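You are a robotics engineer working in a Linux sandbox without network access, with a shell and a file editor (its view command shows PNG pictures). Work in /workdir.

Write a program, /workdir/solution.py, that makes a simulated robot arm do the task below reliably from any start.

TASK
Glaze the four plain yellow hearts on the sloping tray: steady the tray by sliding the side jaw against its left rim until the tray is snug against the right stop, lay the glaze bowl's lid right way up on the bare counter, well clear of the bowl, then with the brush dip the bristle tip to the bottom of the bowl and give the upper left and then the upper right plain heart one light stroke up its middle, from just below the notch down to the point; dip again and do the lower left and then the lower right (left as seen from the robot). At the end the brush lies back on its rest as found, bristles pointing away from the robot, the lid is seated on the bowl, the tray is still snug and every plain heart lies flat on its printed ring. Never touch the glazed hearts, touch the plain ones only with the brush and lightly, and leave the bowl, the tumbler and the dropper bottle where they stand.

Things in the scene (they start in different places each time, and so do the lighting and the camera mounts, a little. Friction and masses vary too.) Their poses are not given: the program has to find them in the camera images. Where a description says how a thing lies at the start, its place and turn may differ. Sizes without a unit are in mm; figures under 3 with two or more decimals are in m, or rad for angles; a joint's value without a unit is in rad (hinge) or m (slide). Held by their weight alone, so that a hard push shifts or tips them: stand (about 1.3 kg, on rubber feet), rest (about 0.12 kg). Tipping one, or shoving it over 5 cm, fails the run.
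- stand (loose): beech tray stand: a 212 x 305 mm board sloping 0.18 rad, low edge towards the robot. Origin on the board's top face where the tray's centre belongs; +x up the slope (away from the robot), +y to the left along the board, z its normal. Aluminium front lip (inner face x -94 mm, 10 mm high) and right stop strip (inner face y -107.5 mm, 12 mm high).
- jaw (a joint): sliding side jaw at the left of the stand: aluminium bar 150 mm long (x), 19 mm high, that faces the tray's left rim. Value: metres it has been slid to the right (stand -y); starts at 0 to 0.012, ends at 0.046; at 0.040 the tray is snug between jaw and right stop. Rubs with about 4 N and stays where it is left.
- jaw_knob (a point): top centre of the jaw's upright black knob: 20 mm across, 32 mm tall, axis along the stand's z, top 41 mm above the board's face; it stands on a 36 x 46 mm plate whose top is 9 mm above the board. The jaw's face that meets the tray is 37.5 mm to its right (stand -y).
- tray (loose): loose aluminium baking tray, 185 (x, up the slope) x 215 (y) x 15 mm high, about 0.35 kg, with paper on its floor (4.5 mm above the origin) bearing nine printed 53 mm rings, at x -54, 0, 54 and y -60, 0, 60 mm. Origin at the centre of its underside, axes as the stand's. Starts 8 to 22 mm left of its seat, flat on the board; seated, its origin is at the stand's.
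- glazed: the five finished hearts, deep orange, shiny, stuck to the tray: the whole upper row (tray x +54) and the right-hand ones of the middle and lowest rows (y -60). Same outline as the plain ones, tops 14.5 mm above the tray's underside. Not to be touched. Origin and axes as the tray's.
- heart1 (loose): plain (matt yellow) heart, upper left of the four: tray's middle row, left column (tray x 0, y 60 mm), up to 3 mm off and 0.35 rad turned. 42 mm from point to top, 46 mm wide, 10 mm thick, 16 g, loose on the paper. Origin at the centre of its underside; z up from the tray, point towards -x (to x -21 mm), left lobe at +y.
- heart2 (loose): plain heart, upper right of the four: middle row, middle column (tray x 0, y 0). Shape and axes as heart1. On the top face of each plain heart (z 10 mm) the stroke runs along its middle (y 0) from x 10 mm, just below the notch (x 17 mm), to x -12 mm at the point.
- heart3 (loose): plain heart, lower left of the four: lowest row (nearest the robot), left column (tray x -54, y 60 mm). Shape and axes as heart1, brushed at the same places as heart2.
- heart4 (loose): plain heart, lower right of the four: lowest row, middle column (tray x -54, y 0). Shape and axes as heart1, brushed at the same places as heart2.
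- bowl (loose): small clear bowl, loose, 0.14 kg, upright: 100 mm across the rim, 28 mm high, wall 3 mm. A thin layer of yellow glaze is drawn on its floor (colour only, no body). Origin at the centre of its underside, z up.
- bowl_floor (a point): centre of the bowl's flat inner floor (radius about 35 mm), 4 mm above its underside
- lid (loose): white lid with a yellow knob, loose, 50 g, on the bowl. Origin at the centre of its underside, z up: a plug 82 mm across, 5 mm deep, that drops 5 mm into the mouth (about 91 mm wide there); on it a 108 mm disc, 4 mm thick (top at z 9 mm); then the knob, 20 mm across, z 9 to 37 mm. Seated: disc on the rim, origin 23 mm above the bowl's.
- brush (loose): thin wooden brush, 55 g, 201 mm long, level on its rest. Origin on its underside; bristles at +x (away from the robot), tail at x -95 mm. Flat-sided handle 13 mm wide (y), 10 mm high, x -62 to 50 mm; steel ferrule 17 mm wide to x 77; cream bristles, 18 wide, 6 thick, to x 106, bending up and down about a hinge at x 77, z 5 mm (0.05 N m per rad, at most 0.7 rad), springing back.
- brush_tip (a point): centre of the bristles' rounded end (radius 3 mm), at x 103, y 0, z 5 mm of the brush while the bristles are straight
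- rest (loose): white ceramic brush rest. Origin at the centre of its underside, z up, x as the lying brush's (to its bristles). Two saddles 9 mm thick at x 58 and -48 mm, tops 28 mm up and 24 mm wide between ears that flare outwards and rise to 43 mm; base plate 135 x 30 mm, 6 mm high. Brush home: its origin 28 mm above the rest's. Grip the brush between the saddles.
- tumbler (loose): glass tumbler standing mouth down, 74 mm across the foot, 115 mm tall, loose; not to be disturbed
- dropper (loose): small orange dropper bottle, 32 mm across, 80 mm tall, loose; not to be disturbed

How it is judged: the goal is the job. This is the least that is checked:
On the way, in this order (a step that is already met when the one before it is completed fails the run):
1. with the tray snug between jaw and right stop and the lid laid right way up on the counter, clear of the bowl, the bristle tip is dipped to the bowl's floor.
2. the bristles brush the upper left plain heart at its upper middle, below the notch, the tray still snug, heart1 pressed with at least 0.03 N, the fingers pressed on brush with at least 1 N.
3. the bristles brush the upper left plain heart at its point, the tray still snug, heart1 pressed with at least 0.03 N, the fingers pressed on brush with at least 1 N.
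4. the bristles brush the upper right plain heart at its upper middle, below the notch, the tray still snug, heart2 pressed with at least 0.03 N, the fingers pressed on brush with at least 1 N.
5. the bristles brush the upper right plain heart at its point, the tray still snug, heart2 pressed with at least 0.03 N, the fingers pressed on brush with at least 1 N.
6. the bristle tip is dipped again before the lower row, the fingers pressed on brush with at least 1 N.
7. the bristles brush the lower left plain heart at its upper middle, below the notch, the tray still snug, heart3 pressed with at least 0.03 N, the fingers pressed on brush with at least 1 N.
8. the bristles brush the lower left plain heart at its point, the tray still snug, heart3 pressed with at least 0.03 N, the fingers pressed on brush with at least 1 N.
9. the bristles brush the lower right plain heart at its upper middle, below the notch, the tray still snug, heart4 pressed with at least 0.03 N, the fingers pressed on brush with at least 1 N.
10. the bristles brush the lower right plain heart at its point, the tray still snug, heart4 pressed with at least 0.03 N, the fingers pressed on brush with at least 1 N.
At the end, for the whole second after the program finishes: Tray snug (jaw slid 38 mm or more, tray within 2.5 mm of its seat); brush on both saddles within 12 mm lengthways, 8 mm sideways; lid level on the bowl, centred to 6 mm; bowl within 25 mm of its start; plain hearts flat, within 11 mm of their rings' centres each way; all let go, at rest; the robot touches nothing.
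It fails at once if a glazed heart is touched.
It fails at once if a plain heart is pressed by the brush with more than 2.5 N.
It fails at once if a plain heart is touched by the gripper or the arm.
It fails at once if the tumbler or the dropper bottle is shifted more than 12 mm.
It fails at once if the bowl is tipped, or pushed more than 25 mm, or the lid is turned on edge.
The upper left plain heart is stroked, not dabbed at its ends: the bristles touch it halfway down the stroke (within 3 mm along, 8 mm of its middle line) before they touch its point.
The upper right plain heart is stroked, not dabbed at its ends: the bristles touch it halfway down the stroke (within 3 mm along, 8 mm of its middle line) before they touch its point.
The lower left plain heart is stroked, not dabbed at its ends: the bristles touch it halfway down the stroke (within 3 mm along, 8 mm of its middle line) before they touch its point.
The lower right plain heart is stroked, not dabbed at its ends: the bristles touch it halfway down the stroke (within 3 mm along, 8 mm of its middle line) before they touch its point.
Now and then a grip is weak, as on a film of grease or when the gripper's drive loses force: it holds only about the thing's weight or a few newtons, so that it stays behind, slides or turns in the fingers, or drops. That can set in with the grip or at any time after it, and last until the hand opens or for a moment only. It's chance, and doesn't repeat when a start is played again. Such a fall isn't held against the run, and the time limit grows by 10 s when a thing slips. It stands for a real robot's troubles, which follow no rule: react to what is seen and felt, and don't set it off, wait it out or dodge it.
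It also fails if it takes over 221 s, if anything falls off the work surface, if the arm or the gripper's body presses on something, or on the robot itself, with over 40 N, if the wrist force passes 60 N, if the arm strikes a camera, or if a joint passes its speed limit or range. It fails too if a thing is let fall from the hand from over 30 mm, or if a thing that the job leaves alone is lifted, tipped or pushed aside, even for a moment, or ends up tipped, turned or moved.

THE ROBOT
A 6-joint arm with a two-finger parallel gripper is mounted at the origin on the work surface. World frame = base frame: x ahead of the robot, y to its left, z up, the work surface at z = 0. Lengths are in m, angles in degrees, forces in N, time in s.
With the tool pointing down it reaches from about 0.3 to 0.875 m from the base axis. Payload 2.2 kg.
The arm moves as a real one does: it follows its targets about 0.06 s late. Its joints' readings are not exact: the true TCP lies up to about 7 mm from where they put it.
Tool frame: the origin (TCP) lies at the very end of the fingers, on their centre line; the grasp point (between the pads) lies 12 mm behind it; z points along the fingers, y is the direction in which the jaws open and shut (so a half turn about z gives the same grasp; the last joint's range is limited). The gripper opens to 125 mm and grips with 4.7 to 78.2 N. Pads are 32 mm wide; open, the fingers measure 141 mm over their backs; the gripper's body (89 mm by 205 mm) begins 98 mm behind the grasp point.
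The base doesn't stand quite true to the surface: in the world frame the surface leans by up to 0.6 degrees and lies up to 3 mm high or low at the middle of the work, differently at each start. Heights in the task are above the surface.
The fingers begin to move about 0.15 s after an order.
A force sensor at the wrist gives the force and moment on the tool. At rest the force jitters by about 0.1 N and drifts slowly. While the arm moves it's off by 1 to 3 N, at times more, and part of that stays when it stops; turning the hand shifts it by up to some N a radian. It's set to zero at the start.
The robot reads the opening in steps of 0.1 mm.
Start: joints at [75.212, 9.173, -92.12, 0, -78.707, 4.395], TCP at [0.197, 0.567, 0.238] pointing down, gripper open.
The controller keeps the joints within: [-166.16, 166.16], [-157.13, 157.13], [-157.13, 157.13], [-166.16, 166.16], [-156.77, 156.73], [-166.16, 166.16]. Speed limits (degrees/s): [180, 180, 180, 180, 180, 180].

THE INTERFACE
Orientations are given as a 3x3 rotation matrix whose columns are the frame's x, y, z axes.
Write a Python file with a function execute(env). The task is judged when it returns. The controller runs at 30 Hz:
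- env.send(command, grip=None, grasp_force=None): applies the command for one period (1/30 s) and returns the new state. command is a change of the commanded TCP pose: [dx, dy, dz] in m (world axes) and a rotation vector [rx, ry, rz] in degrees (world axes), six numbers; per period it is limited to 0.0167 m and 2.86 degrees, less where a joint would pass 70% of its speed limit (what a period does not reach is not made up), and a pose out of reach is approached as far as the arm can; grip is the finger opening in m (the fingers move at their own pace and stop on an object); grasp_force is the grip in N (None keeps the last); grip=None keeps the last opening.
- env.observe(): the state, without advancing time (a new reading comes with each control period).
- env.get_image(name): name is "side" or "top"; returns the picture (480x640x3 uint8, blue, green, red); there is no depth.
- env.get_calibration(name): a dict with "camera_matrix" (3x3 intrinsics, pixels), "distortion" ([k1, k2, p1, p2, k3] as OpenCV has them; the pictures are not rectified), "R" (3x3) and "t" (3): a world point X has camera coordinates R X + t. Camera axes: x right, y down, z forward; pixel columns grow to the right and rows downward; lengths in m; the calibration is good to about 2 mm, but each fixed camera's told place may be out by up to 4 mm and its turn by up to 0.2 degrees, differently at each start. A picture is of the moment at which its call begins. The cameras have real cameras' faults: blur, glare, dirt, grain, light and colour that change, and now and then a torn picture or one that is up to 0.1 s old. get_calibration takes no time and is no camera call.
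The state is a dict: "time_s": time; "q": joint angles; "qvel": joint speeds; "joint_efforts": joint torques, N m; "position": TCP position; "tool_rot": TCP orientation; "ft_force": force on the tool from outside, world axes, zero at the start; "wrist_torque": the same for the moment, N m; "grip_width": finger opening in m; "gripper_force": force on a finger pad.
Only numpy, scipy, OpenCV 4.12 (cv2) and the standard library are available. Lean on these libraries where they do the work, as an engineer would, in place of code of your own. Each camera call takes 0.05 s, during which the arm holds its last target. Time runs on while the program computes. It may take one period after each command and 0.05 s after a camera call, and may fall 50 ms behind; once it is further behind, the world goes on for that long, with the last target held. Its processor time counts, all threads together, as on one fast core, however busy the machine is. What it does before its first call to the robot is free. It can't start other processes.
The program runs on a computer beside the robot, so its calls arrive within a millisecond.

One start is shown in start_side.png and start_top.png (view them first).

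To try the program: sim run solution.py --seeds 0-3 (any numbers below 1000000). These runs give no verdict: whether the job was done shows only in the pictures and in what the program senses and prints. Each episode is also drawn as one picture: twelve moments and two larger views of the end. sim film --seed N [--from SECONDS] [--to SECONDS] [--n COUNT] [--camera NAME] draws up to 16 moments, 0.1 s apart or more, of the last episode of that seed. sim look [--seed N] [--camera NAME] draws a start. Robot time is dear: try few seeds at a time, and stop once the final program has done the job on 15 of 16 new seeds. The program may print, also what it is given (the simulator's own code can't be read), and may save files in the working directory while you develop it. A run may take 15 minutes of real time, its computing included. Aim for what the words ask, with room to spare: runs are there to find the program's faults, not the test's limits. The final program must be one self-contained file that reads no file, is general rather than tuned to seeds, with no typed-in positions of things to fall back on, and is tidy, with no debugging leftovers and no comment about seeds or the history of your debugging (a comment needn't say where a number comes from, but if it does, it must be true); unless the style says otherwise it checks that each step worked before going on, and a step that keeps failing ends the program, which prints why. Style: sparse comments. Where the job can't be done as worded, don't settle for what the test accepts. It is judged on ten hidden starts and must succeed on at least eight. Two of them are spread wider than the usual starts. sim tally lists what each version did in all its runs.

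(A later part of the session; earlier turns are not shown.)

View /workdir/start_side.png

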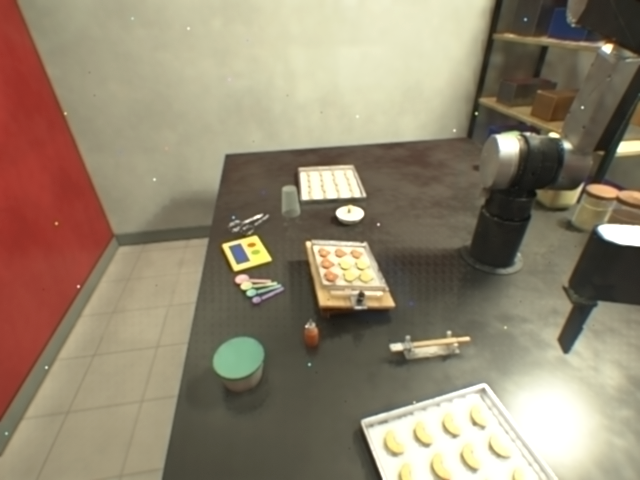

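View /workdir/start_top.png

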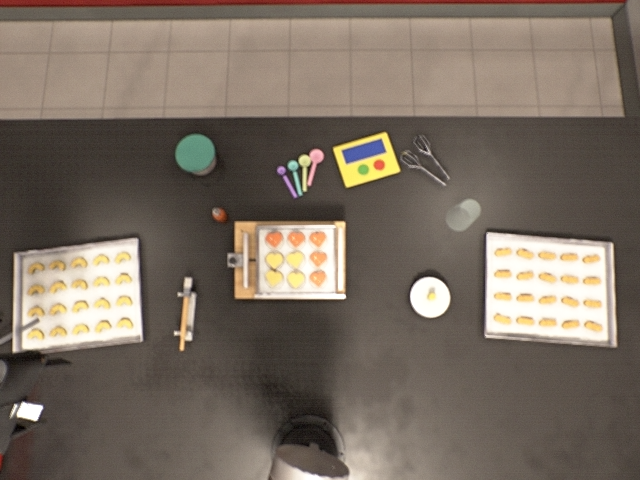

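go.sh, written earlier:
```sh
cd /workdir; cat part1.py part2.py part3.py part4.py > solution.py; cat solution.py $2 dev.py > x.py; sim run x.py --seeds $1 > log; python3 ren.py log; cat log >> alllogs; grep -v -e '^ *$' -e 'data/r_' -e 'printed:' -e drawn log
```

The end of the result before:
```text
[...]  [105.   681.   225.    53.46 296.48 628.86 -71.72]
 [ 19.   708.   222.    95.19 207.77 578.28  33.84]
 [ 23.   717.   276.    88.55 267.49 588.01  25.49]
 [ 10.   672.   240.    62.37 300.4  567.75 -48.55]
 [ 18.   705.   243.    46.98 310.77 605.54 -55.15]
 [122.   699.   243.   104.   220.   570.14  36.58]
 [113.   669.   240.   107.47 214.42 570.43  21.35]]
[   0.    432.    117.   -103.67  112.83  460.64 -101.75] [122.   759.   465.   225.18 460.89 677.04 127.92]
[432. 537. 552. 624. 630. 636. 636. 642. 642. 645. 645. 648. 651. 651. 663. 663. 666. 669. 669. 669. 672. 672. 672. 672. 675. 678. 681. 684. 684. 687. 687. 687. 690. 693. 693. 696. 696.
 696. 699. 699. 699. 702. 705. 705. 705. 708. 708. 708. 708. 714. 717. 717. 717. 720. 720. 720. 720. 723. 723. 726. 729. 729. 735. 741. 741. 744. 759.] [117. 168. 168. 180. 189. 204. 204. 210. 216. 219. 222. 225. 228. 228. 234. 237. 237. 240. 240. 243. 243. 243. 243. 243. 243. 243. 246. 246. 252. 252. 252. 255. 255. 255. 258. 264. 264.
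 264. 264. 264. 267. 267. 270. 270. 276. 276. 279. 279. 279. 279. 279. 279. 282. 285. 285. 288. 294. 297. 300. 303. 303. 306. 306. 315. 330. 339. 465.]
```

```bash
cd /workdir && export OMP_NUM_THREADS=1 OPENBLAS_NUM_THREADS=1; python3 - <<'E'
from ed import sub
sub('part4.py',
('''        return placed(stand_pose(*self.stand[:3]), BOARD)
''','''        return placed(stand_pose(*self.stand[:3]), BOARD)

    def room_from_stand(self, points):
        """The least distance, seen from above, from some points to the stand's board."""
        outline = cv2.convexHull(self.board()[0][1][:, :2].astype(np.float32))
        return min(-cv2.pointPolygonTest(outline, (x, y), True) for x, y in points)
'''),
('''        for waypoint in ((0, 0, 49), (0, 35, 49), (0, 35, 14)):''','''        # The knob's side is found near its top, where the fingers are still higher than the dropper bottle.
        for waypoint in ((0, 0, 49), (0, 35, 49), (0, 35, 34)):'''),
('''        arm.shift(left)
''','''        arm.shift(2 * left)
        arm.shift(-20 * normal, speed=50.0)
'''),
('''    def check_tray(self):
        hearts = fit_hearts(self.top, self.tray, self.hearts)
        if fit_stand(self.top, self.stand)[3] - self.stand[3] > 2.5:
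            raise GaveUp("the tray is no longer snug")
        if np.abs(hearts - RINGS)[:, :2].max() > 10:
''','''    def see_tray(self):
        """Refit the hearts, and the stand too if it has been knocked."""
        for _ in range(6):
            seen = fit_stand(self.top, self.stand)
            if norm((seen - self.stand)[:3] * (1, 1, 150)) < 3:
                break
            self.stand[:3] = seen[:3]
            self.tray = stand_pose(*seen[:3])
        self.hearts = fit_hearts(self.top, self.tray, self.hearts)
        return seen[3] - self.stand[3]

    def check_tray(self):
        if self.see_tray() > 2.5:
            raise GaveUp("the tray is no longer snug")
        if np.abs(self.hearts - RINGS)[:, :2].max() > 10:
'''),
('''        """Carry the lid low to a place and, whatever happens on the way, look where it has ended up."""
        arm = self.arm
''','''        """Carry the lid as low as the stand allows and, whatever happens on the way, look where it has ended up."""
        arm = self.arm
        carried = LID_SEAT + 32 if self.room_from_stand(np.linspace(self.lid, place, 20)) > 66 else 105
'''),
('UP * (LID_SEAT + 32 - self.lid_height())','UP * (carried - self.lid_height())'),
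('pose(*place, LID_SEAT + 32 + grip, self.lid_yaw)','pose(*place, carried + grip, self.lid_yaw)'),
('''        self.bowl = fit_bowl(self.top, self.bowl)
        for camera''','''        self.bowl = fit_bowl(self.top, self.bowl)
        self.see_tray()
        for camera'''),
('''        self.hearts = fit_hearts(self.top, self.tray, self.hearts)
        self.bowl = fit_bowl(self.top, self.bowl)
        self.see_lid()''','''        self.see_tray()
        self.bowl = fit_bowl(self.top, self.bowl)
        self.see_lid()'''),
('''(local(self.tray, T)[1] < -125 for T in (self.arm.target, goal))''','''((local(self.tray, T)[:2] * (1, -1) > 125).any() for T in (self.arm.target, goal))'''),
('''    def dip(self):''','''    def dip_yaw(self):
        """Point the brush roughly ahead, but turned far enough for the hand to come down beside the stand."""
        def cost(yaw):
            hand = apply(pose(*self.bowl, 0, yaw), [(x, 0, 0) for x in (-50, -75, -100)])[:, :2]
            return abs(yaw - self.lid_yaw / 2) + max(32 - self.room_from_stand(hand), 0)

        return min(np.arange(-1.3, 1.5, 0.05), key=cost)

    def dip(self):'''),
('self.lid_yaw / 2, self.DIP_PITCH','self.dip_yaw(), self.DIP_PITCH'),
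)
E
cat > t27.py <<'E'
from t1 import *
for i in range(44):
    j=Job(Env(i));j.look=lambda:(j.top.shoot(8),j.side.shoot(5));j.survey()
    print(i,round(j.room_from_stand(np.linspace(j.lid,j.lid_place,20))),round(j.dip_yaw()-j.lid_yaw/2,2),end=' | ')
j=Job(Env(0));j.stand=np.array([470.34,-74.43,-0.15,2.97,37.52]);j.tray=stand_pose(*j.stand[:3]);j.bowl=np.array([645.,-185]);j.lid_yaw=-.28;j.hearts=None
print('\n',j.dip_yaw())
for s,top,side in load(119):
    j.top=top
    if s['tag']=='look' and s['t']>1:
        if j.hearts is None: j.hearts=fit_hearts(top,j.tray,RINGS)
        print(round(s['t']),j.see_tray(),j.stand,(j.hearts-RINGS).ravel())
E
python3 t27.py
```

```text
0 202 0.0 | 1 296 -0.01 | 2 140 0.01 | 3 213 -0.02 | 4 214 -0.02 | 5 227 -0.02 | 6 298 -0.01 | 7 134 -0.01 | 8 197 0.01 | 9 252 -0.02 | 10 114 -0.0 | 11 109 0.0 | 12 173 0.02 | 13 234 0.02 | 14 87 0.01 | 15 109 -0.02 | 16 256 -0.02 | 17 215 0.01 | 18 158 -0.02 | 19 163 -0.01 | 20 122 0.02 | 21 158 0.01 | 22 246 0.01 | 23 205 -0.01 | 24 232 -0.02 | 25 157 -0.02 | 26 178 -0.02 | 27 58 -0.02 | 28 88 0.01 | 29 144 0.0 | 30 216 0.01 | 31 88 0.02 | 32 215 -0.0 | 33 106 -0.0 | 34 227 -0.02 | 35 233 -0.0 | 36 152 0.02 | 37 86 0.02 | 38 212 0.02 | 39 188 0.01 | 40 185 -0.02 | 41 173 0.0 | 42 83 -0.01 | 43 123 0.02 | 
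 0.6500000000000017
26 0.12674258748840472 [470.34 -74.43  -0.15   2.97  37.52] [ 2.47 -2.34 -0.34  0.56  0.49 -0.26 -2.93 -3.06  0.03 -3.28  1.65  0.36]
47 0.12943356945845608 [448.24 -71.01  -0.27   2.97  37.52] [ 2.83 -2.98 -0.31  0.69  0.36 -0.23 -2.13 -2.57  0.01 -2.92  2.13  0.4 ]
155 0.1993633424207366 [448.24 -71.01  -0.27   2.97  37.52] [  9.05  -3.64   0.04  13.47  -1.23  -0.02 -11.26   0.47  -0.45 -10.78  -1.78   0.79]
155 0.14664109560027816 [448.24 -71.01  -0.27   2.97  37.52] [  9.75  -9.51   0.3   15.89  -4.27   0.22 -11.93   0.48  -0.44 -12.58  -1.27   0.69]
171 0.1327668641042763 [448.24 -71.01  -0.27   2.97  37.52] [  8.17 -18.36   0.61  17.08  -9.83   0.43 -13.37  -0.17  -0.26 -13.22  -0.91   0.62]
```

```bash
cd /workdir && bash go.sh 119,27,13,15; sim tally | tail -4; python3 pl.py 5 62 119 27
```

View /workdir/pics/a.png

```text
seed 119: ran (152.46 s, 3.88 s of it while the program computed)
  peaks (forces smoothed over 0.04 s; joint_speed as a share of its limit): {'wrist_N': 25.44, 'joint_speed': 0.38}
    0.0 stand [470.7  -74.1   -0.14  18.32   7.09] lid [ 645.05 -184.77] rest [571.05 217.79   0.31] place [ 480. -309.]
    19.5 stopped True
    27.2 stand [470.33 -74.44  -0.15   2.98  37.53] off [1.76 0.12 3.75] hearts [ 2.56 -2.4  -0.29  0.33  0.68 -0.25 -2.7  -2.8   0.02 -3.26  1.76  0.37]
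    48.9 lid [ 480.8  -309.16] bowl [ 645.05 -184.77] off [2.17 1.55 5.31] True
    view [-160.33  -60.    111.  ]
    58.9 picked [0.97 2.63 5.12] [ 0.4 12. ]
    70.5 bend 5.9 surface err -1.5 62.1:[-3.2 -1.8  0.9]
    79.8 bend 6.8 surface err -1.1 73.7:[-3.7 -1.1  0.5]
          drag 0.026 Fn 0.63
    88.0 bend 6.8 surface err -0.4 
          drag 0.026 Fn 0.54
    101.2 bend 5.7 surface err -0.2 93.5:[-3.5 -0.5  0.7]
    110.3 bend 6.3 surface err 0.1 104.5:[-3.5 -1.3  0.3]
          drag 0.019 Fn 0.65
    118.3 bend 6.5 surface err 0.3 
          drag 0.023 Fn 0.54
    129.3 laid True True
    132.3 seen [ 0.15 -0.29  1.53 -0.02 -0.01] contrast 1.01
    132.3 returned 122.8:[-3.2 -1.1  0.7]
    132.3 lid [ 480.81 -309.12] bowl [ 646.46 -185.4 ] off [2.17 1.55 5.31] True
    149.7 lid [ 647.96 -185.86] bowl [ 646.47 -185.39] off [2.17 1.55 5.31] True
    end hearts moved [-0.04  0.08  0.    0.21 -0.01 -0.01 -0.04 -0.04  0.    0.05 -0.04 -0.  ] stand [-0.04 -0.05 -0.    0.1  -0.35] rest [ 0.53 -0.19 -0.  ]
    done
    q3 min -136 q6 -42 37
seed 27: ran (146.66 s, 3.24 s of it while the program computed)
  peaks (forces smoothed over 0.04 s; joint_speed as a share of its limit): {'wrist_N': 25.03, 'joint_speed': 0.47}
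    0.0 stand [624.74 -57.74  -0.07  10.38   8.88] lid [ 632.66 -238.48] rest [556.73 227.19  -0.31] place [ 465. -243.]
    18.8 stopped True
    26.7 stand [625.   -57.52  -0.07   1.97  38.32] off [ 7.46 -7.21  0.28] hearts [ 0.98 -0.55  0.28  1.37 -1.13  0.23 -3.    1.29  0.14  0.9  -2.62  0.13]
    47.6 lid [ 466.25 -240.81] bowl [ 632.66 -238.48] off [ 6.9  -8.69  2.73] True
    view [-185.  140.  111.]
    56.6 picked [ 9.23 -1.61  1.09] [ 0.4 12. ]
    67.0 bend 5.6 surface err -0.5 59.2:[ 1.8 -0.6 -0. ]
    76.2 bend 6.4 surface err -0.5 70.4:[ 1.6 -0.5 -0.1]
          drag 0.030 Fn 0.64
    84.1 bend 6.5 surface err 0.3 
          drag 0.021 Fn 0.48
    96.8 bend 5.6 surface err -0.0 89.0:[ 1.7 -0.9 -0.3]
    105.6 bend 6.6 surface err 1.4 100.1:[ 1.6 -0.5 -0.2]
          drag 0.015 Fn 0.55
    113.7 bend 6.4 surface err -0.7 
          drag 0.020 Fn 0.48
    124.3 laid True True
    127.2 seen [ 0.45  0.15  0.11  0.39 -0.01] contrast 1.00
    127.2 returned 118.5:[ 1.6 -1.  -0.3]
    127.2 lid [ 466.26 -240.79] bowl [ 634.13 -239.56] off [ 6.9  -8.69  2.73] True
    144.2 lid [ 635.12 -239.17] bowl [ 634.13 -239.56] off [ 6.9  -8.69  2.73] True
    end hearts moved [ 0.02 -0.12 -0.   -0.23 -0.02  0.02  0.03  0.07 -0.    0.05 -0.06 -0.01] stand [-0.01 -0.07  0.    0.14 -0.04] rest [ 0.58  0.33 -0.01]
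    done
    q3 min -130 q6 -19 80
seed 13: ran (161.61 s, 3.34 s of it while the program computed)
  peaks (forces smoothed over 0.04 s; joint_speed as a share of its limit): {'wrist_N': 24.49, 'joint_speed': 0.36}
    0.0 stand [592.69  20.93  -0.09  14.66   2.27] lid [ 542.94 -331.74] rest [485.69 373.63   0.14] place [ 375. -333.]
    20.6 stopped True
    27.9 stand [591.96  20.49  -0.1   -0.74  39.39] off [ 6.34 -1.4   3.29] hearts [ 2.75 -1.53 -0.3  -0.29  1.65  0.02 -2.71  1.96 -0.19  1.75  2.13  0.2 ]
    44.2 lid [ 542.64 -331.65] bowl [ 542.94 -331.74] off [ 4.81 -3.91  4.59] False
    44.2 s, opening the bowl: it slid out of the fingers
    59.7 lid [ 375.12 -332.48] bowl [ 542.94 -331.74] off [ 4.81 -3.91  4.59] True
    view [-185.   60.  111.]
    67.9 picked [5.13 7.29 3.59] [ 0.4 12. ]
    79.1 bend 6.3 surface err -2.8 70.8:[-0.  -4.6  0.8]
    88.5 bend 7.0 surface err -2.3 82.5:[ 0.  -4.4  0.8]
          drag 0.024 Fn 0.44
    97.2 bend 7.0 surface err -3.2 
          drag 0.032 Fn 0.59
    110.3 bend 6.0 surface err -3.5 102.0:[ 0.1 -4.5  0.9]
    119.5 bend 7.0 surface err -1.6 113.7:[ 0.  -4.3  0.7]
          drag 0.029 Fn 0.46
    128.0 bend 7.0 surface err -1.8 
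          drag 0.025 Fn 0.36
    139.4 laid True True
    141.9 seen [ 0.8   2.77 -1.76 -4.4  -0.03] contrast 1.18
    141.9 returned 133.0:[ 0.1 -4.3  0.8]
    141.9 lid [ 375.11 -332.48] bowl [ 542.91 -333.02] off [ 4.81 -3.91  4.59] True
    158.9 lid [ 543.23 -333.59] bowl [ 542.91 -333.03] off [ 4.81 -3.91  4.59] True
    end hearts moved [-0.01  0.01 -0.   -0.06 -0.06  0.   -0.    0.03 -0.   -0.02  0.12 -0.01] stand [-0.01 -0.13  0.    0.1  -0.12] rest [-0.   -0.14 -0.04]
    done
    q3 min -132 q6 -13 66
seed 15: ran (146.19 s, 3.27 s of it while the program computed)
  peaks (forces smoothed over 0.04 s; joint_speed as a share of its limit): {'wrist_N': 24.43, 'joint_speed': 0.44}
    0.0 stand [580.89  31.47  -0.18  20.67   6.65] lid [ 523.33 -193.27] rest [476.03 287.01  -0.17] place [ 357. -192.]
    20.3 stopped True
    27.9 stand [579.79  30.85  -0.18   3.64  38.92] off [ 1.94 -2.65  4.4 ] hearts [ 2.23  0.82  0.05  2.53 -3.17 -0.11 -1.75 -0.55 -0.11  1.89 -0.02  0.18]
    47.2 lid [ 357.62 -192.82] bowl [ 523.33 -193.27] off [ 2.53 -1.08  7.5 ] False
    view [-185.   80.  111.]
    56.0 picked [2.99 3.44 5.15] [ 0.4 12. ]
    66.2 bend 4.9 surface err -0.7 58.6:[-0.   0.7  0.5]
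    75.9 bend 5.5 surface err 0.4 69.6:[-1.6  0.6  0.4]
          drag 0.035 Fn 0.74
    84.4 bend 6.3 surface err -0.6 
          drag 0.037 Fn 0.67
    96.6 bend 5.3 surface err -0.0 89.0:[-0.8  0.9  0.7]
    105.6 bend 6.5 surface err -0.2 99.9:[-0.   0.5  0.3]
          drag 0.033 Fn 0.59
    113.7 bend 6.3 surface err -0.8 
          drag 0.036 Fn 0.65
    124.2 laid True True
    127.0 seen [ 1.51  0.8  -2.86 -1.53 -0.01] contrast 1.01
    127.0 returned 118.3:[-0.5  0.9  0.5]
    127.0 lid [ 357.63 -192.82] bowl [ 523.55 -194.41] off [ 2.53 -1.08  7.5 ] False
    143.6 lid [ 524.18 -194.87] bowl [ 523.55 -194.43] off [ 2.53 -1.08  7.5 ] True
    end hearts moved [-0.03 -0.04  0.    0.04  0.02 -0.    0.04 -0.02  0.   -0.01 -0.12  0.02] stand [-0.1  -0.02 -0.    0.07 -0.05] rest [ 0.5  -0.1  -0.01]
    done
    q3 min -132 q6 -10 83
4 run
version 22, x.py: 4 runs, on seeds 104,108,111,114; peak wrist force 26 N, highest fall 0 mm, largest shift of a thing to be left alone 0 mm
version 23, x.py: 8 runs, on seeds 115-122; peak wrist force 26 N, highest fall 0 mm, largest shift of a thing to be left alone 0 mm
version 24, x.py: 4 runs, on seeds 13,15,27,119; peak wrist force 25 N, highest fall 8 mm, largest shift of a thing to be left alone 0 mm
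The program as it stands hasn't run.
[('look', 0.0), ('look', 27.2), ('look', 48.9), ('held', 62.1), ('held', 73.7), ('held', 93.5), ('held', 104.5), ('held', 122.8), ('look', 132.3), ('look', 132.3), ('look', 149.7)]
[('look', 0.0), ('look', 26.7), ('look', 47.6), ('held', 59.2), ('held', 70.4), ('held', 89.0), ('held', 100.1), ('held', 118.5), ('look', 127.2), ('look', 127.2), ('look', 144.2)]
```

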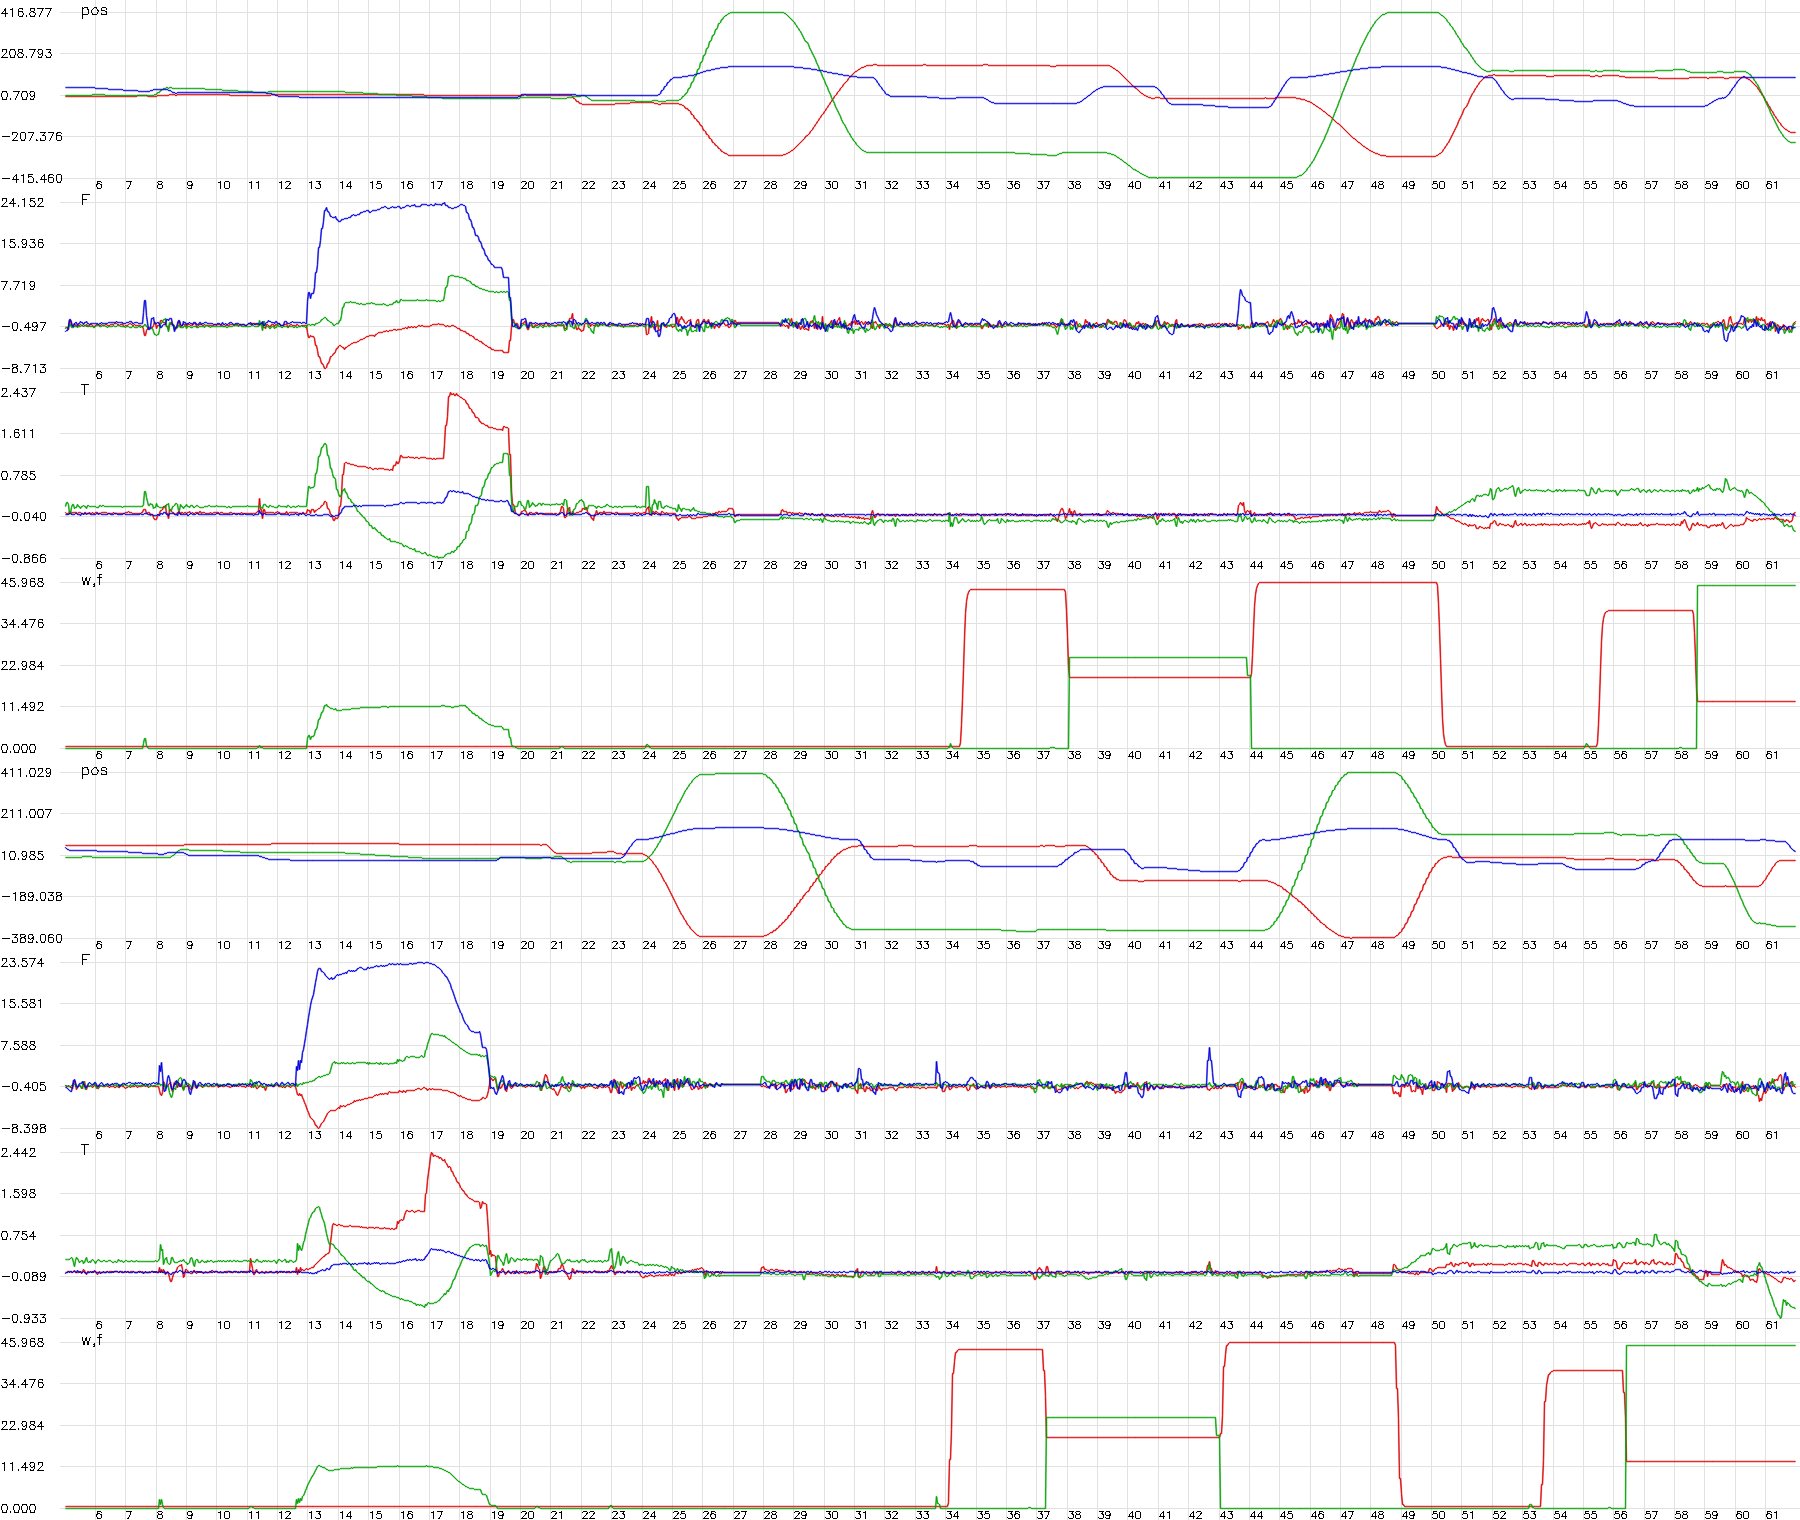

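```bash
cd /workdir && export OMP_NUM_THREADS=1 OPENBLAS_NUM_THREADS=1; python3 - <<'E'
from ed import sub
sub('dev.py',("(fit_hearts(j.top,j.tray,j.hearts)-j.hearts).ravel(),'stand',fit_stand(j.top,j.stand)-j.stand","(j.hearts-_G['H']).ravel(),'stand',fit_stand(j.top,j.stand)-_G['ST']"),
("_spy(Job,'check_tray',_ct)","_spy(Job,'check_tray',_ct);_spy(Job,'steady_tray',lambda r,j:_G.update(H=j.hearts.copy(),ST=j.stand.copy()))"))
E
cat > t28.py <<'E'
from t1 import *
for i in (119,27,13,15):
    R=[]
    for s,top,side in load(i):
        if s['tag']=='look':
            if s['t']<1: st=find_stand(top);continue
            st=fit_stand(top,(*st[:3],0,40));R.append((st,fit_hearts(top,stand_pose(*st[:3]),RINGS)))
    print(i,R[-1][0]-R[0][0],np.abs(R[-1][1]-R[0][1]).max(0))
E
python3 t28.py; bash go.sh 123-126 | grep -v -e view -e 'q3 min'; md5sum solution.py; bash go.sh 127-130 | grep -v -e view -e 'q3 min'
```

```text
119 [-0.07 -0.15 -0.    0.18 -0.14] [0.22 0.07 0.02]
27 [-0.01  0.14 -0.   -0.13  0.15] [0.31 0.77 0.03]
13 [-0.02 -0.11  0.    0.07 -0.06] [0.19 0.1  0.01]
seed 123: ran (150.65 s, 4.0 s of it while the program computed)
  peaks (forces smoothed over 0.04 s; joint_speed as a share of its limit): {'wrist_N': 24.3, 'joint_speed': 0.41}
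    0.0 stand [586.07  -9.54  -0.12  21.29   2.81] lid [ 574.54 -244.03] rest [467.83 362.84   0.19] place [ 408. -243.]
    20.9 stopped True
    28.6 stand [585.43  -9.8   -0.13   0.86  40.15] off [4.88 0.81 0.6 ] hearts [ 2.14 -1.17  0.26 -2.32  0.96  0.29 -2.32  1.02 -0.18 -2.42 -0.94 -0.2 ]
    48.4 lid [ 407.36 -243.43] bowl [ 574.54 -244.03] off [4.67 0.34 2.48] False
    57.0 picked [3.81 6.3  0.57] [ 0.4 12. ]
    68.0 bend 6.0 surface err -2.6 59.9:[ 3.2 -3.   0.3]
    77.3 bend 6.9 surface err -2.8 71.2:[ 3.2 -2.6  0.5]
          drag 0.022 Fn 0.49
    85.9 bend 7.1 surface err -3.3 
          drag 0.009 Fn 0.52
    99.2 bend 5.1 surface err -3.6 91.1:[ 3.2 -2.5  0.5]
    108.9 bend 7.1 surface err -2.4 102.4:[ 3.  -2.6  0.4]
          drag 0.026 Fn 0.56
    117.5 bend 6.9 surface err -2.6 
          drag 0.024 Fn 0.58
    128.3 laid True True
    130.7 seen [-1.07  0.24  2.88 -0.43 -0.01] contrast 1.03
    130.7 returned 122.2:[ 3.1 -2.7  0.2]
    130.7 lid [ 407.37 -243.43] bowl [ 573.54 -245.03] off [4.67 0.34 2.48] False
    148.0 lid [ 574.6  -246.03] bowl [ 573.5  -245.02] off [4.67 0.34 2.48] True
    end hearts moved [ 0.   -0.13  0.01  0.43 -0.24  0.02 -0.1  -0.06 -0.02 -0.05  0.22 -0.02] stand [-0.17 -0.1  -0.    0.1  -0.14] rest [ 0.28  0.09 -0.01]
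    done
seed 124: ran (143.03 s, 2.55 s of it while the program computed)
  peaks (forces smoothed over 0.04 s; joint_speed as a share of its limit): {'wrist_N': 25.67, 'joint_speed': 0.41}
    0.0 stand [525.   -52.69   0.1   15.07   7.97] lid [ 608.24 -242.84] rest [461.58 242.54   0.33] place [ 444. -276.]
    17.9 stopped True
    25.0 stand [524.24 -52.62   0.09   4.13  41.81] off [12.74 -4.34  3.45] hearts [-1.72 -1.09  0.35 -1.95  1.6   0.15  1.11 -3.06  0.33 -2.1  -0.01 -0.14]
    45.0 lid [ 444.42 -275.56] bowl [ 608.24 -242.84] off [12.74 -4.35  6.23] False
    54.0 picked [11.58 -0.9   4.18] [ 0.4 12. ]
    64.5 bend 5.6 surface err 1.6 56.9:[-5.2  3.2  1.8]
    73.4 bend 6.4 surface err 1.6 67.9:[-4.9  3.5  1.8]
          drag 0.042 Fn 0.51
    81.8 bend 6.2 surface err 2.3 
          drag 0.038 Fn 0.67
    94.0 bend 5.3 surface err 2.1 86.5:[-5.1  3.1  1.7]
    102.6 bend 6.2 surface err 3.5 97.4:[-5.4  3.4  1.8]
          drag 0.029 Fn 0.56
    110.3 bend 6.4 surface err 3.2 
          drag 0.032 Fn 0.57
    120.9 laid True True
    123.5 seen [ 1.23  0.08 -2.94  0.11 -0.01] contrast 0.98
    123.5 returned 114.9:[-5.4  2.9  1.6]
    123.5 lid [ 444.43 -275.54] bowl [ 609.16 -244.68] off [12.74 -4.35  6.23] False
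    140.6 lid [ 608.89 -244.75] bowl [ 609.17 -244.7 ] off [12.74 -4.35  6.23] True
    end hearts moved [ 0.11 -0.1   0.01  0.01  0.08 -0.01 -0.04  0.06  0.01  0.04  0.05 -0.  ] stand [-0.02  0.01 -0.    0.05  0.07] rest [ 0.5  -0.19 -0.01]
    done
seed 125: ran (147.81 s, 4.36 s of it while the program computed)
  peaks (forces smoothed over 0.04 s; joint_speed as a share of its limit): {'wrist_N': 24.61, 'joint_speed': 0.41}
    0.0 stand [550.29 -15.41  -0.12  17.56   1.56] lid [ 551.42 -284.46] rest [519.68 282.76   0.15] place [ 384. -285.]
    21.3 stopped True
    29.2 stand [549.42 -16.46  -0.13  -0.29  38.94] off [-0.15 -2.94  3.98] hearts [-2.46  0.12 -0.19  1.57 -1.28 -0.15 -3.34  0.47 -0.19 -2.78 -3.12 -0.07]
    49.3 lid [ 383.83 -284.26] bowl [ 551.42 -284.46] off [-0.9  -4.38  5.38] True
    58.4 picked [-0.72  0.83  5.4 ] [ 0.4 12. ]
    69.8 bend 5.9 surface err 0.0 61.7:[-3.1 -1.5 -0.2]
    78.6 bend 6.7 surface err 1.2 73.1:[-3.6 -1.7 -0. ]
          drag 0.022 Fn 0.48
    86.6 bend 6.7 surface err 0.7 
          drag 0.027 Fn 0.49
    98.9 bend 5.9 surface err 0.1 91.2:[-2.9 -2.1  0.2]
    107.7 bend 6.7 surface err 1.0 102.2:[-3.5 -1.9  0. ]
          drag 0.022 Fn 0.64
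    115.6 bend 6.7 surface err 1.0 
          drag 0.021 Fn 0.47
    126.1 laid True True
    128.8 seen [ 2.02 -0.39 -2.49  0.13 -0.01] contrast 1.20
    128.8 returned 120.1:[-3.4 -1.9  0.1]
    128.8 lid [ 383.83 -284.26] bowl [ 552.25 -285.75] off [-0.9  -4.38  5.38] True
    145.0 lid [ 553.1  -286.01] bowl [ 552.26 -285.74] off [-0.9  -4.38  5.38] True
    end hearts moved [-0.03  0.12  0.    0.09  0.03 -0.01  0.07 -0.04 -0.   -0.07  0.01  0.  ] stand [-0.01 -0.13  0.   -0.02 -0.12] rest [ 0.75 -0.5  -0.01]
    done
seed 126: ran (146.63 s, 3.95 s of it while the program computed)
  peaks (forces smoothed over 0.04 s; joint_speed as a share of its limit): {'wrist_N': 25.22, 'joint_speed': 0.42}
    0.0 stand [545.91  12.17   0.19  21.3    0.71] lid [ 611.1  -288.91] rest [531.48 266.09   0.11] place [ 444. -288.]
    20.0 stopped True
    27.4 stand [546.61  11.72   0.2    2.47  38.96] off [ 5.53 -6.69  5.42] hearts [-4.03  1.14 -0.23 -2.69 -2.54 -0.35  0.89 -0.53 -0.21  1.29  1.83 -0.06]
    47.0 lid [ 443.97 -287.92] bowl [ 611.1  -288.91] off [ 4.98 -7.87  2.87] True
    56.4 picked [ 5.13 -2.96  7.63] [ 0.4 12. ]
    68.0 bend 5.2 surface err 1.5 59.6:[0.  1.2 0. ]
    77.3 bend 6.5 surface err 4.0 71.4:[-0.1  1.3 -0.1]
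          drag 0.017 Fn 0.55
    84.7 bend 6.3 surface err 4.1 
          drag 0.012 Fn 0.36
    97.3 bend 6.0 surface err 2.1 89.3:[0.1 1.1 0. ]
    105.7 bend 6.8 surface err 3.2 100.7:[-0.   1.5  0. ]
          drag 0.032 Fn 0.52
    113.6 bend 6.3 surface err 4.1 
          drag 0.035 Fn 0.58
    124.1 laid True True
    126.8 seen [ 1.18 -0.12 -2.59  1.   -0.01] contrast 1.01
    126.8 returned 118.2:[-0.3  0.9 -0. ]
    126.8 lid [ 443.96 -287.92] bowl [ 612.18 -290.48] off [ 4.98 -7.87  2.87] True
    144.1 lid [ 612.53 -290.86] bowl [ 612.18 -290.48] off [ 4.98 -7.87  2.87] True
    end hearts moved [ 0.41 -0.18 -0.02  0.38  0.12 -0.01 -1.25  0.45 -0.01 -1.    0.54  0.  ] stand [ 0.07 -0.01  0.    0.01 -0.08] rest [ 0.28  0.29 -0.01]
    done
4 run
a7162244bb1031460cebf893b8166984  solution.py
seed 127: ran (143.73 s, 3.75 s of it while the program computed)
  peaks (forces smoothed over 0.04 s; joint_speed as a share of its limit): {'wrist_N': 25.57, 'joint_speed': 0.43}
    0.0 stand [519.06  27.92   0.17  24.77   1.77] lid [ 470.85 -194.36] rest [381.65 323.15   0.15] place [ 303. -195.]
    20.9 stopped True
    27.9 stand [518.66  27.91   0.16   2.85  37.69] off [ 5.28 -2.33  5.8 ] hearts [-3.33  2.43  0.31 -1.31  1.7   0.07 -0.51 -1.33 -0.3   0.13  2.26  0.29]
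    47.6 lid [ 303.13 -194.24] bowl [ 470.85 -194.36] off [ 5.24 -2.43  6.23] True
    56.3 picked [4.51 2.68 7.55] [ 0.4 12. ]
    66.7 bend 5.8 surface err 0.2 59.1:[ 0.6  0.  -0.5]
    75.4 bend 6.5 surface err 0.5 69.8:[ 0.7 -0.  -0.6]
          drag 0.024 Fn 0.60
    83.1 bend 6.5 surface err 1.9 
          drag -0.000 Fn 0.39
    95.3 bend 5.6 surface err 0.7 87.8:[ 0.6 -0.2 -0.6]
    103.8 bend 6.5 surface err 1.0 98.4:[ 0.5 -0.1 -0.6]
          drag 0.028 Fn 0.60
    111.8 bend 6.7 surface err 1.7 
          drag 0.023 Fn 0.47
    122.5 laid True True
    124.8 seen [ 0.91 -1.04 -1.2   1.6  -0.01] contrast 1.02
    124.8 returned 116.6:[ 0.6 -0.  -0.6]
    124.8 lid [ 303.13 -194.23] bowl [ 470.81 -194.97] off [ 5.24 -2.43  6.23] True
    141.3 lid [ 472.88 -196.11] bowl [ 470.8  -194.96] off [ 5.24 -2.43  6.23] True
    end hearts moved [ 0.08 -0.14  0.01  0.14  0.09  0.    0.05 -0.02 -0.   -0.33  0.16  0.  ] stand [-0.06  0.01 -0.   -0.04  0.02] rest [ 0.11  0.01 -0.01]
    done
seed 128: ran (151.13 s, 4.38 s of it while the program computed)
  peaks (forces smoothed over 0.04 s; joint_speed as a share of its limit): {'wrist_N': 24.08, 'joint_speed': 0.41}
    0.0 stand [610.16  83.91  -0.03  22.26   0.14] lid [ 441.86 -350.34] rest [442.49 394.03  -0.08] place [ 276. -351.]
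    21.8 stopped True
    29.4 stand [609.44  83.48  -0.04   1.92  39.  ] off [ 1.67 -3.73  4.42] hearts [-0.5   1.01  0.29  1.03 -2.38  0.35 -2.74 -1.09  0.34  2.85 -0.29 -0.15]
    49.7 lid [ 276.04 -350.73] bowl [ 441.86 -350.34] off [ 1.14 -4.4   4.98] False
    58.3 picked [2.15 2.55 4.32] [ 0.4 12. ]
    69.5 bend 6.1 surface err -2.1 61.1:[ 2.  -1.3  1.8]
    79.1 bend 7.2 surface err -2.0 73.1:[ 2.1 -1.5  1.8]
          drag 0.031 Fn 0.49
    87.5 bend 7.0 surface err -1.3 
          drag 0.024 Fn 0.50
    101.2 bend 5.6 surface err -1.9 93.0:[ 2.8 -1.3  1.5]
    110.5 bend 6.4 surface err -1.4 104.8:[ 2.3 -1.7  1.8]
          drag 0.033 Fn 0.55
    119.0 bend 6.4 surface err -1.9 
          drag 0.033 Fn 0.69
    129.4 laid True True
    132.0 seen [ 0.66  0.83  0.78 -1.64 -0.01] contrast 0.92
    132.0 returned 123.5:[ 2.5 -1.4  1.7]
    132.0 lid [ 276.03 -350.75] bowl [ 442.07 -351.08] off [ 1.14 -4.4   4.98] False
    148.6 lid [ 442.49 -351.13] bowl [ 442.06 -351.07] off [ 1.14 -4.4   4.98] True
    end hearts moved [ 0.01  0.03  0.01 -0.01  0.12  0.01 -0.04 -0.11  0.02 -0.01  0.09 -0.  ] stand [ 0.06  0.01 -0.   -0.03  0.06] rest [ 0.62 -0.1  -0.01]
    done
seed 129: ran (149.38 s, 3.9 s of it while the program computed)
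  peaks (forces smoothed over 0.04 s; joint_speed as a share of its limit): {'wrist_N': 25.86, 'joint_speed': 0.4}
    0.0 stand [516.67 -70.32   0.16  23.79  -0.73] lid [ 564.05 -377.79] rest [407.91 250.04   0.22] place [ 399. -378.]
    19.0 stopped True
    27.1 stand [516.08 -70.49   0.16   2.89  35.19] off [ 0.64 -3.5   1.63] hearts [-2.03 -2.77 -0.29  0.87  3.53  0.27 -1.11 -2.46 -0.09  0.23  3.3   0.24]
    48.3 lid [ 398.55 -377.87] bowl [ 564.05 -377.79] off [ 0.4  -3.86  3.89] True
    57.6 picked [-0.29  0.59  2.22] [ 0.4 12. ]
    68.4 bend 5.7 surface err -0.6 60.4:[0.9 4.9 3.3]
    77.3 bend 6.7 surface err 1.2 71.8:[0.4 4.9 3. ]
          drag 0.029 Fn 0.51
    85.4 bend 6.9 surface err 1.4 
          drag 0.029 Fn 0.47
    98.7 bend 5.4 surface err 1.0 91.0:[0.2 5.4 3. ]
    107.6 bend 6.3 surface err -0.8 102.1:[0.7 4.8 3.1]
          drag 0.041 Fn 0.60
    115.8 bend 6.3 surface err -0.6 
          drag 0.035 Fn 0.73
    126.5 laid True True
    129.0 seen [-0.92 -1.36  3.12  2.46 -0.01] contrast 1.04
    129.0 returned 120.5:[1.1 4.2 2.8]
    129.0 lid [ 398.47 -377.99] bowl [ 564.03 -379.53] off [ 0.4  -3.86  3.89] True
    146.5 lid [ 564.86 -378.58] bowl [ 564.08 -379.54] off [ 0.4  -3.86  3.89] True
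    end hearts moved [ 0.07  0.08 -0.02 -0.06 -0.1   0.    0.15 -0.17 -0.01  0.19 -0.1   0.  ] stand [-0.13 -0.02 -0.    0.01 -1.56] rest [-0.06 -0.06  0.  ]
    done
seed 130: ran (147.77 s, 3.82 s of it while the program computed)
  peaks (forces smoothed over 0.04 s; joint_speed as a share of its limit): {'wrist_N': 24.71, 'joint_speed': 0.42}
    0.0 stand [495.88  36.31  -0.03  15.14  11.33] lid [ 476.73 -264.26] rest [371.66 391.42   0.25] place [ 309. -264.]
    18.2 stopped True
    25.9 stand [495.77  45.15  -0.04  -6.31  51.17] off [4.43 1.25 0.17] hearts [-4.16 -1.37  0.1  -3.11  2.25 -0.   -1.82  1.5  -0.32 -0.87  0.86 -0.09]
    45.8 lid [ 309.26 -263.21] bowl [ 476.73 -264.26] off [ 3.51 -0.4   2.28] True
    53.8 picked [2.41 9.22 0.64] [ 0.4 12. ]
    65.0 bend 5.8 surface err -4.0 56.7:[ 2.  -5.4  0.3]
    74.5 bend 6.4 surface err -4.0 68.3:[ 2.1 -5.3  0.2]
          drag 0.024 Fn 0.51
    83.2 bend 6.5 surface err -4.2 
          drag 0.025 Fn 0.57
    96.3 bend 5.5 surface err -5.2 87.9:[ 2.1 -5.3  0.3]
    105.8 bend 6.4 surface err -3.7 99.7:[ 2.3 -5.1  0.2]
          drag 0.019 Fn 0.48
    114.7 bend 6.6 surface err -4.5 
          drag 0.025 Fn 0.48
    125.3 laid True True
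    127.5 seen [-0.01  2.42  0.57 -3.79 -0.02] contrast 1.16
    127.5 returned 119.2:[ 2.3 -5.2  0.2]
    127.5 lid [ 309.27 -263.2 ] bowl [ 476.36 -263.8 ] off [ 3.51 -0.4   2.28] True
    144.6 lid [ 477.27 -264.83] bowl [ 476.36 -263.8 ] off [ 3.51 -0.4   2.28] True
    end hearts moved [-0.14 -0.06 -0.    0.02  0.11  0.    0.02  0.05 -0.01  0.08 -0.   -0.01] stand [-0.05  1.23 -0.    2.09  1.25] rest [ 0.5   0.16 -0.02]
    done
4 run
Traceback (most recent call last):
  File "/workdir/t28.py", line 4, in <module>
    for s,top,side in load(i):
                      ~~~~^^^
  File "/workdir/t1.py", line 20, in load
    e=REnv(i);top,side=Camera(e,'top'),Camera(e,'side')
  File "/workdir/t1.py", line 17, in __init__
    def __init__(s,i): s.d=pickle.load(open(f'data/run{i}.pkl','rb'))
                                       ~~~~^^^^^^^^^^^^^^^^^^^^^^^^^
FileNotFoundError: [Errno 2] No such file or directory: 'data/run15.pkl'
```

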